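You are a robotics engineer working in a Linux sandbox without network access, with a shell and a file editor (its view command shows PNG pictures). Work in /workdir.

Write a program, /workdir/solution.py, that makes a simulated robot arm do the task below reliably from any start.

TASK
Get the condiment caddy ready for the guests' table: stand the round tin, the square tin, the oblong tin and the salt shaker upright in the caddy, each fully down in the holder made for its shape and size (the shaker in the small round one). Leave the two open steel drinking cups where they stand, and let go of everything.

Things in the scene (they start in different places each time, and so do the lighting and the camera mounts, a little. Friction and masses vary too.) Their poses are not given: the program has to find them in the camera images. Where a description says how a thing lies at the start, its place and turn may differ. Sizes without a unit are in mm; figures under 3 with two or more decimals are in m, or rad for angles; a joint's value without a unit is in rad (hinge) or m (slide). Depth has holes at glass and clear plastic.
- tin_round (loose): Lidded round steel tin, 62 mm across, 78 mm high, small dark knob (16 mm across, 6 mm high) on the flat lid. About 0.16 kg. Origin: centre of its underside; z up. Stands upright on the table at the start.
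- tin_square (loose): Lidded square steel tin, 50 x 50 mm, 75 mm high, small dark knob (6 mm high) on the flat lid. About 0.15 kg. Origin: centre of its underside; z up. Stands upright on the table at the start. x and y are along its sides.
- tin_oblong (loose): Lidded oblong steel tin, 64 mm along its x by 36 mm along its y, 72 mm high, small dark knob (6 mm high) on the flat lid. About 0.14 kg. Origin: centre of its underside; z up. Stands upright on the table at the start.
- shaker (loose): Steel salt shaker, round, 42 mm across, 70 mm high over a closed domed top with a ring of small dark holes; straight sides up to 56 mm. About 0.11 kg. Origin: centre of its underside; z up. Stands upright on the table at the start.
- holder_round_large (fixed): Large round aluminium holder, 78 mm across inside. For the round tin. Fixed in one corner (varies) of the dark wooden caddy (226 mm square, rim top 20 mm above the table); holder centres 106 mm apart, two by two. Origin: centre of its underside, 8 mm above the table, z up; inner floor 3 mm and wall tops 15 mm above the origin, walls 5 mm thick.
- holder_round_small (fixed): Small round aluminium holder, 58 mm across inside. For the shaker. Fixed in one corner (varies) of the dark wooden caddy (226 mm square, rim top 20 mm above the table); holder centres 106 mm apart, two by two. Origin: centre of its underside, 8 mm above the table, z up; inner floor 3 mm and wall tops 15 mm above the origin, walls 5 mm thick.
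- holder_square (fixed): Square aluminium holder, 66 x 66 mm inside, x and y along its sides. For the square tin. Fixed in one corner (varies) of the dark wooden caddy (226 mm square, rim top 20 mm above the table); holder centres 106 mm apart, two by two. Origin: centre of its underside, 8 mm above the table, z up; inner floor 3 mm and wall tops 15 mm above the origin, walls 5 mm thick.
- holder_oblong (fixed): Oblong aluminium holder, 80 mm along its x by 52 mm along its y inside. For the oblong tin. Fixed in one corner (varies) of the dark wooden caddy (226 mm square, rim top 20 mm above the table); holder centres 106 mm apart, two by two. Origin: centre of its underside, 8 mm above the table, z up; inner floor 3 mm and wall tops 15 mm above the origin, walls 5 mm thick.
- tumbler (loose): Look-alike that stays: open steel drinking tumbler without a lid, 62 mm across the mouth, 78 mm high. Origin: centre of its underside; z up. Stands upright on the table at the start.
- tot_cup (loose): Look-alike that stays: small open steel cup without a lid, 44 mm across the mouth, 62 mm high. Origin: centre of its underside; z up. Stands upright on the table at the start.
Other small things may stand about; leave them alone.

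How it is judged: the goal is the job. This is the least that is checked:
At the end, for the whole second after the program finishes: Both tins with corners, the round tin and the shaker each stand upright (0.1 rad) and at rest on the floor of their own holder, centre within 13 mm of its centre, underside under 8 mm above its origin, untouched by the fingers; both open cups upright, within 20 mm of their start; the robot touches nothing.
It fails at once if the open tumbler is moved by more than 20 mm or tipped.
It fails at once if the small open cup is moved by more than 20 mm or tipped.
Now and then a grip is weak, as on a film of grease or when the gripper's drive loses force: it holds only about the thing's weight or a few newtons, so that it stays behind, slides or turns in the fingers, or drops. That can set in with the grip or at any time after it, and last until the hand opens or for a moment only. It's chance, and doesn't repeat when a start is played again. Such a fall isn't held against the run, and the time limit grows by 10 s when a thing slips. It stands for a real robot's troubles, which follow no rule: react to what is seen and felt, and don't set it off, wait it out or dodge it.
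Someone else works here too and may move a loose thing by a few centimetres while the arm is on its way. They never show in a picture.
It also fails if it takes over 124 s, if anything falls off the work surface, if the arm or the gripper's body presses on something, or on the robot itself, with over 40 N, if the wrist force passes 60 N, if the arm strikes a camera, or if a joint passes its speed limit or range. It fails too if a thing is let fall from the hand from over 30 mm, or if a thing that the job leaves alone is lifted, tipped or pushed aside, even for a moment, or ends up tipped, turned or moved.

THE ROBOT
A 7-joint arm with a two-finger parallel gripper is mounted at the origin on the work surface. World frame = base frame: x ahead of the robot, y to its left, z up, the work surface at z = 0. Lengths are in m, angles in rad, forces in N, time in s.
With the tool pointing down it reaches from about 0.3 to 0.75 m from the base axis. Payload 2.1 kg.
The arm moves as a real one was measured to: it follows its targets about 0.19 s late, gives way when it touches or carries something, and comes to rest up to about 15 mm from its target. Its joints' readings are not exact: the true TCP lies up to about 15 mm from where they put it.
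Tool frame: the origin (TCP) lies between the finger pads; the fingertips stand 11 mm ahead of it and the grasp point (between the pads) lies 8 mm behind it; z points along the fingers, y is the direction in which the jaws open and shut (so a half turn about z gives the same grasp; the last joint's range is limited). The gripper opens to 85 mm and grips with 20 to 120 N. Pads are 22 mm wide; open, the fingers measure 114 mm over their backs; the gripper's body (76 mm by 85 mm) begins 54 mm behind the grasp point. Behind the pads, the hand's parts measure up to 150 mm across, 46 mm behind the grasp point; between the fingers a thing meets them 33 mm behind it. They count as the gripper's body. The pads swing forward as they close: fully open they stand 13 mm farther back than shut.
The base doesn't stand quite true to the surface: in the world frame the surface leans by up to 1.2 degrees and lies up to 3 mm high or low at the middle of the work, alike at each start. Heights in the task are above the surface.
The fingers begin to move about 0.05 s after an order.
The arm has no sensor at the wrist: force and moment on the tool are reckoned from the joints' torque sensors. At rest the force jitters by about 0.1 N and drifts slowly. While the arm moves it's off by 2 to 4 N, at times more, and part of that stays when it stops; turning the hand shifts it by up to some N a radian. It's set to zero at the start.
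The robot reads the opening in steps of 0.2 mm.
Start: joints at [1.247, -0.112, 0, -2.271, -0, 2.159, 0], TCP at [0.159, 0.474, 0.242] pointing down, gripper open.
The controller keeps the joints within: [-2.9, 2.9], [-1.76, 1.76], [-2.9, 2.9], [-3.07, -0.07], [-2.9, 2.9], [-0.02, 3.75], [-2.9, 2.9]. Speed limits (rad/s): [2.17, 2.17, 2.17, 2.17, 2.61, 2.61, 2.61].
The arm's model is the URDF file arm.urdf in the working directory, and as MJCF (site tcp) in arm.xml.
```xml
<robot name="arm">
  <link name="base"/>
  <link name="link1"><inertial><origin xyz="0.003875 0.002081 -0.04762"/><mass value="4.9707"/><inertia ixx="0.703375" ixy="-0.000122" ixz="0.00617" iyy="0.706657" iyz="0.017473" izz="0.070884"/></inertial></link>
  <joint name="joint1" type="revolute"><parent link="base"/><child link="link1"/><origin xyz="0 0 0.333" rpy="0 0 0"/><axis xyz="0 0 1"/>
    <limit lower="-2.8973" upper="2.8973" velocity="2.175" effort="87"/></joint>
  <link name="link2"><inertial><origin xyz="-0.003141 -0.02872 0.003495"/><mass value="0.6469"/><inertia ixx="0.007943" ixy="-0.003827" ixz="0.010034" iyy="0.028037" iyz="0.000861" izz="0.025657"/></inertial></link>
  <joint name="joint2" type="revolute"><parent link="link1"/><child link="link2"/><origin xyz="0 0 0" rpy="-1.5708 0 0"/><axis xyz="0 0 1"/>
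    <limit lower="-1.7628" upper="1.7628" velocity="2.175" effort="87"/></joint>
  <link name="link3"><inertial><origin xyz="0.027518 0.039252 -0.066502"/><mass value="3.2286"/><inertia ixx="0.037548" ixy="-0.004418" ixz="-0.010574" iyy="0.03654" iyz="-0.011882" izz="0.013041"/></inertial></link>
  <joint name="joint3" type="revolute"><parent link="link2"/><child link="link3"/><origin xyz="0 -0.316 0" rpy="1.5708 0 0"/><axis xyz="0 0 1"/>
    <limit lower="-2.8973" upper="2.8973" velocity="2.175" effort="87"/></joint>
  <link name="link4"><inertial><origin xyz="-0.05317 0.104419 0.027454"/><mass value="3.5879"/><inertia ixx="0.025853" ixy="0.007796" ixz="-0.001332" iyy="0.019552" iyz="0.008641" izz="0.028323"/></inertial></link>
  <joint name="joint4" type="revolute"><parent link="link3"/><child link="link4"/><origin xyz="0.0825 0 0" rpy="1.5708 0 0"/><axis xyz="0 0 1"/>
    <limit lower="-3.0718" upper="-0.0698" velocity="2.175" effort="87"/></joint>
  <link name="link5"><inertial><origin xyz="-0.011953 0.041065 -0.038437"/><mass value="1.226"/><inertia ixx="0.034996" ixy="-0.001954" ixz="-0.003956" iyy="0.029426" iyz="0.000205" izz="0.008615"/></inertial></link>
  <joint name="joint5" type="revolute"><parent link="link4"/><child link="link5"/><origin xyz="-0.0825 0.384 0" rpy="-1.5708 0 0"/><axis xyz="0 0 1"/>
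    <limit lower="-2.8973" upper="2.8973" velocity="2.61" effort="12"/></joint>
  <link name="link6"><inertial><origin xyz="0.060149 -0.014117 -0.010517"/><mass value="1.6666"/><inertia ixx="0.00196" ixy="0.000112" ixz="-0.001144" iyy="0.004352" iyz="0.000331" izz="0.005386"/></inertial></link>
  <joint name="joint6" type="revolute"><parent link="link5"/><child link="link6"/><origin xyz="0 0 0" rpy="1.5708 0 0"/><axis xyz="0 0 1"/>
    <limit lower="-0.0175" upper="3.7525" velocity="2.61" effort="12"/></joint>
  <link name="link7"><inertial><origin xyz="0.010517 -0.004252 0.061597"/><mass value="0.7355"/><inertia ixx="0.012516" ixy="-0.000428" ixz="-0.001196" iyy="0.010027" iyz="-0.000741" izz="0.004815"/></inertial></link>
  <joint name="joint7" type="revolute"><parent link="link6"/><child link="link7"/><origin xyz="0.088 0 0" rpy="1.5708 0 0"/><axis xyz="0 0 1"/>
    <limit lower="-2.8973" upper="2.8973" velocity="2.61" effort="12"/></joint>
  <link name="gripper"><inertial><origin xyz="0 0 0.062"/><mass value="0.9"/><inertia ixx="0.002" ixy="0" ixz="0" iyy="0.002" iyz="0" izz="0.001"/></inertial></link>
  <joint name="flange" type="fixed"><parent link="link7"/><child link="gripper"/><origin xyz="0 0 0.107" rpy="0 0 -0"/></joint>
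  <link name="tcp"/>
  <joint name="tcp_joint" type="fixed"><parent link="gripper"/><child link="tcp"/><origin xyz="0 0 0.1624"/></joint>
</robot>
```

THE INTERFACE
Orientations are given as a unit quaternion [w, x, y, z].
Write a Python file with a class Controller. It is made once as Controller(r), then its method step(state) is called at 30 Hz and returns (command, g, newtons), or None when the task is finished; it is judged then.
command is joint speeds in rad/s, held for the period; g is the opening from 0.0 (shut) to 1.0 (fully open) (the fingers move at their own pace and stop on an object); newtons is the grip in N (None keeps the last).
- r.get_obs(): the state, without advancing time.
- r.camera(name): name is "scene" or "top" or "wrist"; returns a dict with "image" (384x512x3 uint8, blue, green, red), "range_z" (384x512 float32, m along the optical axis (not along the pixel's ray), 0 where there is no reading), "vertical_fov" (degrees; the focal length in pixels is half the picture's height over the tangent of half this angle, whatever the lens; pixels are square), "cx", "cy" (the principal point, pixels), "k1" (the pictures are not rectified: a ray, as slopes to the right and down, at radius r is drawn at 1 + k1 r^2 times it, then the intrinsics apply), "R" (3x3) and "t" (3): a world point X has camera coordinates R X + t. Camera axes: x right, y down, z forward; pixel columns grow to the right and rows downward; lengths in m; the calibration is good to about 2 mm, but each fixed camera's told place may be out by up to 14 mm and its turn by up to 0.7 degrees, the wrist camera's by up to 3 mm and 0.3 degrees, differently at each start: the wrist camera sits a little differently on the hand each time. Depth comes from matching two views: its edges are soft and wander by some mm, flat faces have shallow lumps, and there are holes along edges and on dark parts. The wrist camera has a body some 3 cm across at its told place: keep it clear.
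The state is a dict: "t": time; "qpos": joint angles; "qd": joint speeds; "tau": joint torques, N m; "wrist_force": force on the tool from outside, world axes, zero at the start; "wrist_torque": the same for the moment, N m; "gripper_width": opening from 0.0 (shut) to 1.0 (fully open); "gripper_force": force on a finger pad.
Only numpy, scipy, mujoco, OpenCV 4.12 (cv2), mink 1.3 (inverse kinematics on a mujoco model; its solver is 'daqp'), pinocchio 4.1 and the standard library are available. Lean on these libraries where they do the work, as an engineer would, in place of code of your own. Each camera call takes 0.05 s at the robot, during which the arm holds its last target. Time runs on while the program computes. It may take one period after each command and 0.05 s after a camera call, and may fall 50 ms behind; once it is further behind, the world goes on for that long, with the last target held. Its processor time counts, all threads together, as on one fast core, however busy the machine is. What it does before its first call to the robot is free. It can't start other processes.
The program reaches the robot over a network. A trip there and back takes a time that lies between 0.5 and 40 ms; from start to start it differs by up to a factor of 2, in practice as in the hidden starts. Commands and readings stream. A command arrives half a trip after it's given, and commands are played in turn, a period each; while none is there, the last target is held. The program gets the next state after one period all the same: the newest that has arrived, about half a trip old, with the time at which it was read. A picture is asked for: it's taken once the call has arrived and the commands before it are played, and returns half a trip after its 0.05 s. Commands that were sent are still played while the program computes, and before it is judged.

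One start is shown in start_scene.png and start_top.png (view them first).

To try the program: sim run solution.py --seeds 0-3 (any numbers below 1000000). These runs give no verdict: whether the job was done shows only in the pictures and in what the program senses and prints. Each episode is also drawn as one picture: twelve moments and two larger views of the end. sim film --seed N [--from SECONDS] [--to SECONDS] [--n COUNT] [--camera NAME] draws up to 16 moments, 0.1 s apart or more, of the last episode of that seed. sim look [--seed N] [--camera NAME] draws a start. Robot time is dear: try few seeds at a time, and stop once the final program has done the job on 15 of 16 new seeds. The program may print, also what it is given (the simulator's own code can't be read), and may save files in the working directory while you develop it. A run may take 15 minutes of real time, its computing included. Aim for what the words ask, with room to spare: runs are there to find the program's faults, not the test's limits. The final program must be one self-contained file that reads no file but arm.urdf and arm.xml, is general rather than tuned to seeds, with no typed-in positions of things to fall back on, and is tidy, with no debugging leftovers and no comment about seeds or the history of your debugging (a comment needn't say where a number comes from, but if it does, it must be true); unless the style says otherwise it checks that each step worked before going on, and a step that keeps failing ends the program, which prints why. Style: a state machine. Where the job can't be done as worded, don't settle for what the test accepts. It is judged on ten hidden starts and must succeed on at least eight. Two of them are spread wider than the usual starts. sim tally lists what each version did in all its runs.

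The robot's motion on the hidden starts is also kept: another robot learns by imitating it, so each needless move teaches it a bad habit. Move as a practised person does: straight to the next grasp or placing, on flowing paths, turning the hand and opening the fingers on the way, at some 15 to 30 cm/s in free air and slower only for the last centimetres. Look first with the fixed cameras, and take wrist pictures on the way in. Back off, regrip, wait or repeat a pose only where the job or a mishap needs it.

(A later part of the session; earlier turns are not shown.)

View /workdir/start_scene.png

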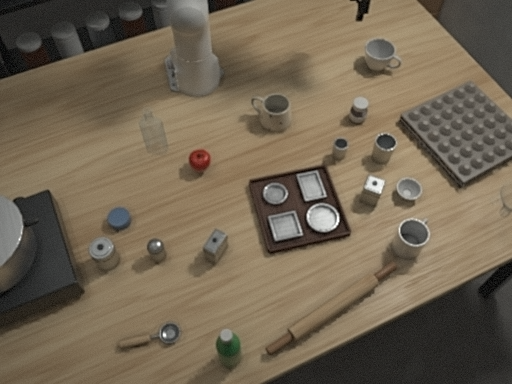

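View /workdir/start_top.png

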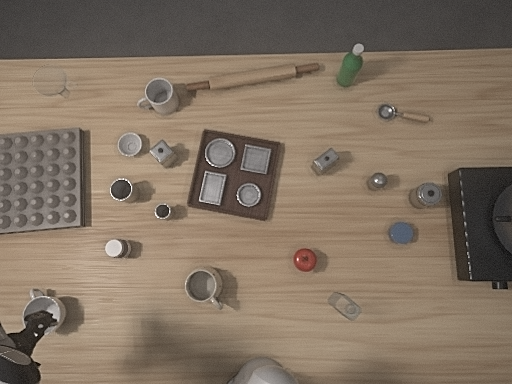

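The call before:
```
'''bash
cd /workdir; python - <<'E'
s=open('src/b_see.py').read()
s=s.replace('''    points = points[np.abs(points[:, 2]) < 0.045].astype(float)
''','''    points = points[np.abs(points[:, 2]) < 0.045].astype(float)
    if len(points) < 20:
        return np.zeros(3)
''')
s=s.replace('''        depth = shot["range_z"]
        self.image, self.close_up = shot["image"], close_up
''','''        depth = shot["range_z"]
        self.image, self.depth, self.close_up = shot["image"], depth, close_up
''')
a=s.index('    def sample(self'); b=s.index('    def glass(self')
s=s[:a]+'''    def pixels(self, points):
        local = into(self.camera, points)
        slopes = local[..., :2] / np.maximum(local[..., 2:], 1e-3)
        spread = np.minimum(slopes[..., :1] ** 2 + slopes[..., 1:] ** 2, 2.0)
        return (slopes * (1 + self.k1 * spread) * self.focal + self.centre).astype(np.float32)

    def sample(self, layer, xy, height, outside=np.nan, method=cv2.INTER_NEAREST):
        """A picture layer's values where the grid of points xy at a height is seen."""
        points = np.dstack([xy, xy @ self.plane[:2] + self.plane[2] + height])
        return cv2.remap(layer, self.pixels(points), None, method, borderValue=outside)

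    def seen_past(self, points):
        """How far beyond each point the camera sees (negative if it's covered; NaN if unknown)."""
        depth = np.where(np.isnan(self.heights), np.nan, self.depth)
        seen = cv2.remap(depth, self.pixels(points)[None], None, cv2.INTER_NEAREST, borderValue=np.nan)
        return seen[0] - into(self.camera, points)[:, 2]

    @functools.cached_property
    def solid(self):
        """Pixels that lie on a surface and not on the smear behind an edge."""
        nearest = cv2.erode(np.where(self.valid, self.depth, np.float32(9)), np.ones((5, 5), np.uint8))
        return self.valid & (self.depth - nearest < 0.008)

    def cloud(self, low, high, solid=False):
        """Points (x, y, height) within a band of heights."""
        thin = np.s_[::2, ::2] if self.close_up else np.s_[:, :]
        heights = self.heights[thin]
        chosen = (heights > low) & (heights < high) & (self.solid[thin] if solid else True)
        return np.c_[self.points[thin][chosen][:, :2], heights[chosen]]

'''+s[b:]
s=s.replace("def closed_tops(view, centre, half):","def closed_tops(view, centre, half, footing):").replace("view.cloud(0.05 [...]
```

View /workdir/a.png

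```text
seed 0: ran (30.66 s, 0.25 s of it while the program computed)
  peaks (forces smoothed over 0.04 s; joint_speed as a share of its limit): {'wrist_N': 12.79, 'joint_speed': 0.59}
  printed:
      0.00 choose [('round tin', array([0.9852, 0.084 , 0.0139, 0.638 ])), ('square tin', array([0.0349, 0.072 , 0.0116, 1.8894])), ('oblong tin', array([ 0.1745,  0.058 , -0.0158, 24.4515])), ('shaker', array([ 0.7234,  0.064 , -0.015 , 22.8026]))] round tin
      1.75 locate [('round tin', array([-0.0023,  0.0023,  0.0043,  0.    ]), 0.89420384, array([  0.6601, 214.2364,   0.5791], dtype=float32))] [-0.0877  0.0295  0.1586]
      1.75 aim [0.     0.084  0.028  0.0134]
      2.35 locate [('round tin', array([-0.0001, -0.0046, -0.0022,  0.    ]), 1.2489015, array([  0.5517, 308.9798,   0.3418], dtype=float32))] [-0.0016 -0.0016  0.1359]
      3.17 close [-0.0007  0.0005 -0.0016]
      3.51 shut 0.06044754098360656 66.47331833839417 [ 0.      0.0007 -0.0003 -0.0003  0.0047  0.0041]
      5.04 load [ 0.0058  0.     -0.0029] [-0.013   0.     -0.9999] [0.0054 0.     0.0469]
      5.04 caddy [ 0.0038 -0.0063  0.002  -0.0203 -0.0241  0.0193] (472, 2.10731108115817, 4)
      5.64 load [0.0001 0.     0.0001] [-0.0161  0.     -0.9999] [0.0055 0.     0.047 ]
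      5.64 caddy [-0.0045 -0.0006 -0.0022  0.0001  0.0053  0.0048] (492, 1.9135490884096638, 3)
      6.21 entering [ 0.0007 -0.0013  0.0197]
      6.61 down [ 0.001  -0.0003  0.0032] -0.0007744942307034985 1.260746666151226
      6.78 share 0.9951219512195122
      6.78 seated round tin [ 0.0015 -0.      0.0012  0.0053 -0.0118] 0.0
      6.78 choose [('square tin', array([ 1.6057,  0.072 , -0.0047, 11.6018])), ('oblong tin', array([0.1745, 0.058 , 0.0107, 2.8025])), ('shaker', array([ 0.7232,  0.064 , -0.015 , 22.624 ]))] oblong tin
      8.04 locate [('oblong tin', array([-0.    , -0.0029,  0.0053,  0.1047]), 0.622361, array([  0.5441, 146.2952,  -0.5785], dtype=float32))] [-0.0086  0.0898  0.1641]
      8.04 aim [0.1047 0.058  0.028  0.0228]
      8.68 locate [('oblong tin', array([-0.0038, -0.0019, -0.0023,  0.    ]), 0.8439916, array([  0.6051, 199.0673,  -0.6554], dtype=float32))] [-0.0011 -0.0013  0.1327]
      9.51 close [ 0.      0.0014 -0.0013]
      9.81 shut 0.03526106557377049 61.1213743686676 [-0.      0.0012 -0.0014  0.0048  0.005   0.0005]
      11.11 load [ 0.0033  0.     -0.0015] [-0.0076  0.     -1.    ] [0.0031 0.     0.0411]
      11.11 caddy [ 0.0021 -0.0037  0.0008 -0.0052 -0.0055 -0.0086] (454, 1.6963440750767727, 8)
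      11.94 load [-0.0004  0.     -0.0001] [ 0.0001  0.     -1.    ] [0.0027 0.     0.041 ]
      11.94 caddy [0.0024 0.0026 0.0015 0.0027 0.0021 0.0068] (434, 2.107274252869346, 4)
      12.43 entering [ 0.0003 -0.0018  0.0192]
      12.83 down [ 0.0024 -0.0012  0.0069] 0.0028597479557761762 3.589882451069905
      13.00 share 0.9912854030501089
      13.00 seated oblong tin [ 0.0023 -0.0013  0.0023  0.0006  0.0068] -0.0027401327473466353
      13.00 choose [('square tin', array([ 1.6057,  0.072 , -0.0047, 12.3135])), ('shaker', array([ 0.3103,  0.064 , -0.0043, 10.5458]))] shaker
      15.07 locate [('shaker', array([ 0.0025, -0.0065,  0.0072,  0.    ]), 0.3462036, array([ 0.3708, 79.9806, -0.4863]))] [-0.0137  0.0879  0.1687]
      15.07 aim [0.    0.064 0.032 0.05 ]
      15.77 locate [('shaker', array([-0.0031, -0.0001, -0.0026,  0.    ]), 0.3019532, array([ 0.3402, 73.199 , -0.2871]))] [-0.001   0.0005  0.1306]
      16.63 close [-0.0001  0.0006 -0.0017]
      16.97 shut 0.04029836065573771 60.817554043605924 [ 0.0002  0.0006 -0.0014  0.0046  0.0031  0.0039]
      18.77 load [ 0.0028  0.     -0.0011] [-0.0172  0.     -0.9999] [0.0025 0.     0.0355]
      18.77 caddy [-0.0018  0.0008 -0.0003 -0.002  -0.001  -0.0023] (497, 1.7595731236261132, 4)
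      19.60 load [ 0.0001  0.     -0.0001] [-0.0176  0.     -0.9998] [0.0026 0.     0.0354]
      19.60 caddy [ 0.0027  0.0043  0.0019  0.0028 -0.0071  0.0043] (462, 2.005425958004554, 4)
      20.10 entering [-0.0005 -0.0016  0.0188]
      20.50 down [ 0.0008 -0.0011  0.004 ] 4.9978503494092774e-05 0.3887118260384815
      20.67 share 0.9976744186046511
      20.67 seated shaker [ 0.0015 -0.0011 -0.0001  0.0152 -0.0195] 0.0
      20.67 choose [('square tin', array([ 1.6057,  0.072 , -0.0047, 12.0265]))] square tin
      22.33 locate [('square tin', array([-0.0044, -0.0002,  0.0037,  0.0698]), 1.0210834, array([  0.6653, 250.2158,  -0.4266], dtype=float32))] [-0.0356 -0.0315  0.1524]
      22.33 aim [-1.501   0.072   0.028   0.0197]
      23.49 locate [('square tin', array([ 0.0009,  0.    , -0.0001,  0.    ]), 0.8239909, array([  0.6023, 202.4278,  -0.3585], dtype=float32))] [0.001  0.002  0.1363]
      24.29 close [-0.0006  0.0006 -0.0008]
      24.59 shut 0.04917359484777518 64.34890866279602 [-0.0007  0.0006 -0.0011  0.0021  0.0063  0.0023]
      25.89 load [ 0.0011  0.     -0.0024] [-0.0095  0.     -1.    ] [0.002  0.     0.0435]
      25.89 caddy [-0.0002 -0.0048 -0.0004 -0.0039  0.0012 -0.0052] (469, 1.634569907738085, 4)
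      26.76 load [ 0.  0. -0.] [-0.0062  0.     -1.    ] [0.002  0.     0.0434]
      26.76 caddy [-0.0034  0.0038 -0.0005 -0.0005 -0.0062  0.008 ] (505, 1.8705066301106834, 3)
      27.32 entering [ 0.0011 -0.0019  0.0185]
      27.62 down [ 0.0034 -0.0005  0.0065] 0.0024751990259143444 4.88371308336
      27.79 share 1.0
      27.79 seated square tin [ 0.003  -0.0012  0.0019  0.0175  0.0069] 0.0009209926161886095
      29.19 caddy [ 0.0019 -0.0077 -0.001  -0.0005  0.0105 -0.0103] (480, 1.393279256020943, 4)
      29.19 seated round tin [-0.0003 -0.0009 -0.0006  0.0012  0.0016] 0.0
      29.19 seated square tin [ 0.0037 -0.0021 -0.0004  0.0012  0.0016] -0.02551611543862986
      29.19 seated oblong tin [ 0.0018 -0.0035 -0.0005  0.0012  0.0016] -0.02551611543862986
      29.19 seated shaker [ 0.0005 -0.0037 -0.0003  0.0012  0.0016] 0.0
    All four things stand in their holders.
    SAVED f212ea
seed 1: ran (32.22 s, 0.16 s of it while the program computed)
  peaks (forces smoothed over 0.04 s; joint_speed as a share of its limit): {'wrist_N': 13.19, 'joint_speed': 0.55}
  printed:
      0.00 choose [('round tin', array([1.247 , 0.084 , 0.0163, 0.2405])), ('square tin', array([ 1.2217,  0.072 , -0.0158, 24.334 ])), ('oblong tin', array([ 1.4661,  0.058 , -0.0158, 24.741 ])), ('shaker', array([ 1.247 ,  0.064 , -0.0154, 22.9558]))] round tin
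      2.02 locate [('round tin', array([ 0.0181, -0.0164,  0.0114,  0.    ]), 1.014407, array([  0.4391, 248.46  ,   0.4302], dtype=float32))] [-0.0818  0.0289  0.1657]
      2.02 aim [-0.5236  0.084   0.028   0.0142]
      2.69 locate [('round tin', array([ 0.0011, -0.0042, -0.0023,  0.    ]), 0.7226955, array([  0.4329, 170.66  ,   0.6004], dtype=float32))] [-0.0077  0.0036  0.1354]
      3.53 close [-0.0005  0.0008 -0.0019]
      3.87 shut 0.06044754098360656 66.74314498901367 [ 0.0002  0.0004 -0.0006 -0.0002  0.0048  0.0005]
      5.33 load [ 0.0033  0.     -0.0025] [-0.0189  0.     -0.9998] [0.0031 0.     0.0468]
      5.33 caddy [ 0.0031 -0.0058  0.0131 -0.0219 -0.0369  0.0124] (405, 2.0425959925157096, 6)
      6.00 load [-0.0003  0.      0.0001] [-0.0135  0.     -0.9999] [0.0028 0.     0.047 ]
      6.00 caddy [-0.0031  0.0013 -0.0009  0.0002  0.0023  0.0012] (432, 2.0386996166297626, 5)
      6.58 entering [ 0.0009 -0.0007  0.0189]
      6.94 down [ 0.0018 -0.0003  0.004 ] -1.3533123397788116e-05 2.3948892760926643
      7.11 share 0.9953810623556582
      7.11 seated round tin [ 0.0017 -0.0001  0.0007  0.0076 -0.0005] 0.0
      7.11 choose [('square tin', array([ 1.2217,  0.072 , -0.0158, 24.6612])), ('oblong tin', array([ 1.4661,  0.058 , -0.0158, 25.1049])), ('shaker', array([0.7231, 0.064 , 0.0281, 0.3191]))] shaker
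      8.57 locate [('shaker', array([-0.0038, -0.0002,  0.0083,  0.    ]), 0.3099666, array([ 0.3148, 64.4963, -0.5023]))] [-0.0191 -0.0402  0.1615]
      8.57 aim [0.     0.064  0.032  0.0232]
      9.21 locate [('shaker', array([0.0007, 0.0019, 0.0004, 0.    ]), 0.29290578, array([ 0.3302, 70.6196, -0.3063]))] [-0.0002  0.0024  0.1301]
      10.08 close [-0.0005 -0.0005 -0.0015]
      10.42 shut 0.04029836065573771 60.79759972715692 [-0.0005 -0.0001 -0.001  -0.0015  0.0053  0.0011]
      11.62 load [ 0.0038  0.     -0.0007] [-0.0379  0.     -0.9993] [0.0045 0.     0.0363]
      11.62 caddy [-0.0006 -0.0031 -0.0006 -0.0054  0.0052  0.0017] (471, 1.692689646484634, 6)
      12.45 load [-0.0004  0.     -0.    ] [-0.0279  0.     -0.9996] [0.0041 0.     0.0362]
      12.45 caddy [-0.0038  0.0017 -0.002   0.0045  0.0061 -0.0002] (458, 1.7365492362836406, 5)
      13.03 entering [ 0.0011 -0.0005  0.0198]
      13.39 down [ 0.0017 -0.0011  0.0041] 0.00014690319623773818 2.8936139631090887
      13.56 share 1.0
      13.56 seated shaker [ 0.0016 -0.0006 -0.0002  0.024  -0.006 ] 0.0
      13.56 choose [('square tin', array([ 1.2217,  0.072 , -0.0158, 24.4776])), ('oblong tin', array([ 1.4661,  0.058 , -0.0158, 24.9211]))] oblong tin
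      14.86 locate [('oblong tin', array([-0.005 , -0.0046,  0.0139, -0.0698]), 0.7372648, array([  0.3577, 157.0007,  -0.9916], dtype=float32))] [0.037  0.0877 0.1715]
      14.86 aim [-0.0698  0.058   0.028   0.0117]
      15.50 locate [('oblong tin', array([-0.0042, -0.0007, -0.0017,  0.0349]), 1.0338371, array([  0.4632, 240.8592,  -0.796 ], dtype=float32))] [-0.0003 -0.0011  0.1329]
      16.33 close [ 0.0001  0.0016 -0.0006]
      16.63 shut 0.03526106557377049 60.773963928222656 [ 0.0003  0.0015 -0.0008  0.0047  0.0037 -0.0021]
      18.27 load [ 0.0043  0.     -0.0013] [ 0.0034  0.     -1.    ] [0.0026 0.     0.0419]
      18.27 caddy [ 0.0037 -0.0035  0.0017 -0.0027 -0.0071 -0.0014] (522, 1.953895227796671, 4)
      19.07 load [-0.0001  0.      0.0001] [ 0.0042  0.     -1.    ] [0.0025 0.     0.042 ]
      19.07 caddy [ 0.0015  0.0016  0.0001 -0.0015 -0.003   0.0049] (502, 1.8297753379832824, 8)
      19.61 entering [ 0.0015 -0.0009  0.0194]
      20.01 down [ 0.0038 -0.0005  0.0107] 0.00672426916302437 4.558532439414211
    20.0 s, oblong tin: it stopped 7 mm above the holder's floor
      20.54 load [-0.0021  0.      0.0049] [ 0.0346  0.     -0.9994] [0.0004 0.     0.0469]
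      20.54 caddy [-0.0006  0.0016 -0.0001 -0.0019  0.0033 -0.0019] (467, 2.4099329505144347, 8)
      21.04 load [ 0.001   0.     -0.0003] [ 0.0236  0.     -0.9997] [0.0014 0.     0.0467]
      21.04 caddy [ 0.0005 -0.0017  0.0002  0.0017 -0.0013 -0.0004] (425, 1.8429795156830031, 4)
      21.58 entering [-0.0028  0.0014  0.0193]
      21.88 down [-0.0008  0.0017  0.0065] 0.002541920137733966 6.823922660233881
      22.05 share 0.9909297052154195
      22.05 seated oblong tin [-0.0008  0.0015  0.0019 -0.0198  0.0044] -0.0025248809188340715
      22.05 choose [('square tin', array([-0.3491,  0.072 , -0.016 , 24.4203]))] square tin
      24.32 locate [('square tin', array([-0.0092, -0.0043,  0.019 ,  0.0349]), 0.9330652, array([  0.4808, 226.9694,  -0.4761], dtype=float32))] [0.0003 0.0924 0.1808]
      24.32 aim [0.0349 0.072  0.028  0.0175]
      24.99 locate [('square tin', array([-0.0034, -0.0015, -0.0023,  0.    ]), 0.7907406, array([  0.425 , 187.7202,  -0.5989], dtype=float32))] [-0.0003 -0.0004  0.1363]
      25.82 close [ 0.0002  0.0009 -0.0016]
      26.12 shut 0.04917359484777518 64.78195667266846 [ 0.0002  0.0007 -0.0015  0.0054  0.0023  0.0045]
      27.79 load [ 0.0022  0.     -0.0018] [-0.0056  0.     -1.    ] [0.0024 0.     0.0437]
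      27.79 caddy [-0.007  -0.0035 -0.0031  0.0065  0.0063 -0.0001] (363, 2.008423034617183, 5)
      28.36 load [0.0001 0.     0.    ] [-0.0114  0.     -0.9999] [0.0026 0.     0.0438]
      28.36 caddy [ 0.0031  0.0011  0.0011 -0.0055 -0.0044 -0.0036] (477, 2.1151191999125607, 6)
      28.87 entering [-0.0028  0.0008  0.0191]
      29.27 down [-0.0007  0.0005  0.0061] 0.0021424254369639337 0.90264328961692
      29.43 share 1.0
      29.43 seated square tin [-0.001   0.001   0.0018  0.0014  0.0055] -0.005881777146691913
      30.83 caddy [ 0.0025 -0.0025  0.0014 -0.0054  0.0022 -0.0036] (493, 1.544121826457908, 4)
      30.83 seated round tin [ 0.0029 -0.0042 -0.0001 -0.0011  0.0033] -0.0
      30.83 seated square tin [-0.0023 -0.0008 -0.0006 -0.0011  0.0033] -0.0002445540535956914
      30.83 seated oblong tin [-0.0011 -0.0012 -0.0006 -0.0011  0.0033] -0.0002445540535958024
      30.83 seated shaker [ 0.0013 -0.0022 -0.0001 -0.0011  0.0033] -0.0
    All four things stand in their holders.
    SAVED 7c307f
seed 0 drawn, picture: /workdir/pics/film_38_0.png
seed 1 drawn, picture: /workdir/pics/film_38_1.png
2 run
```

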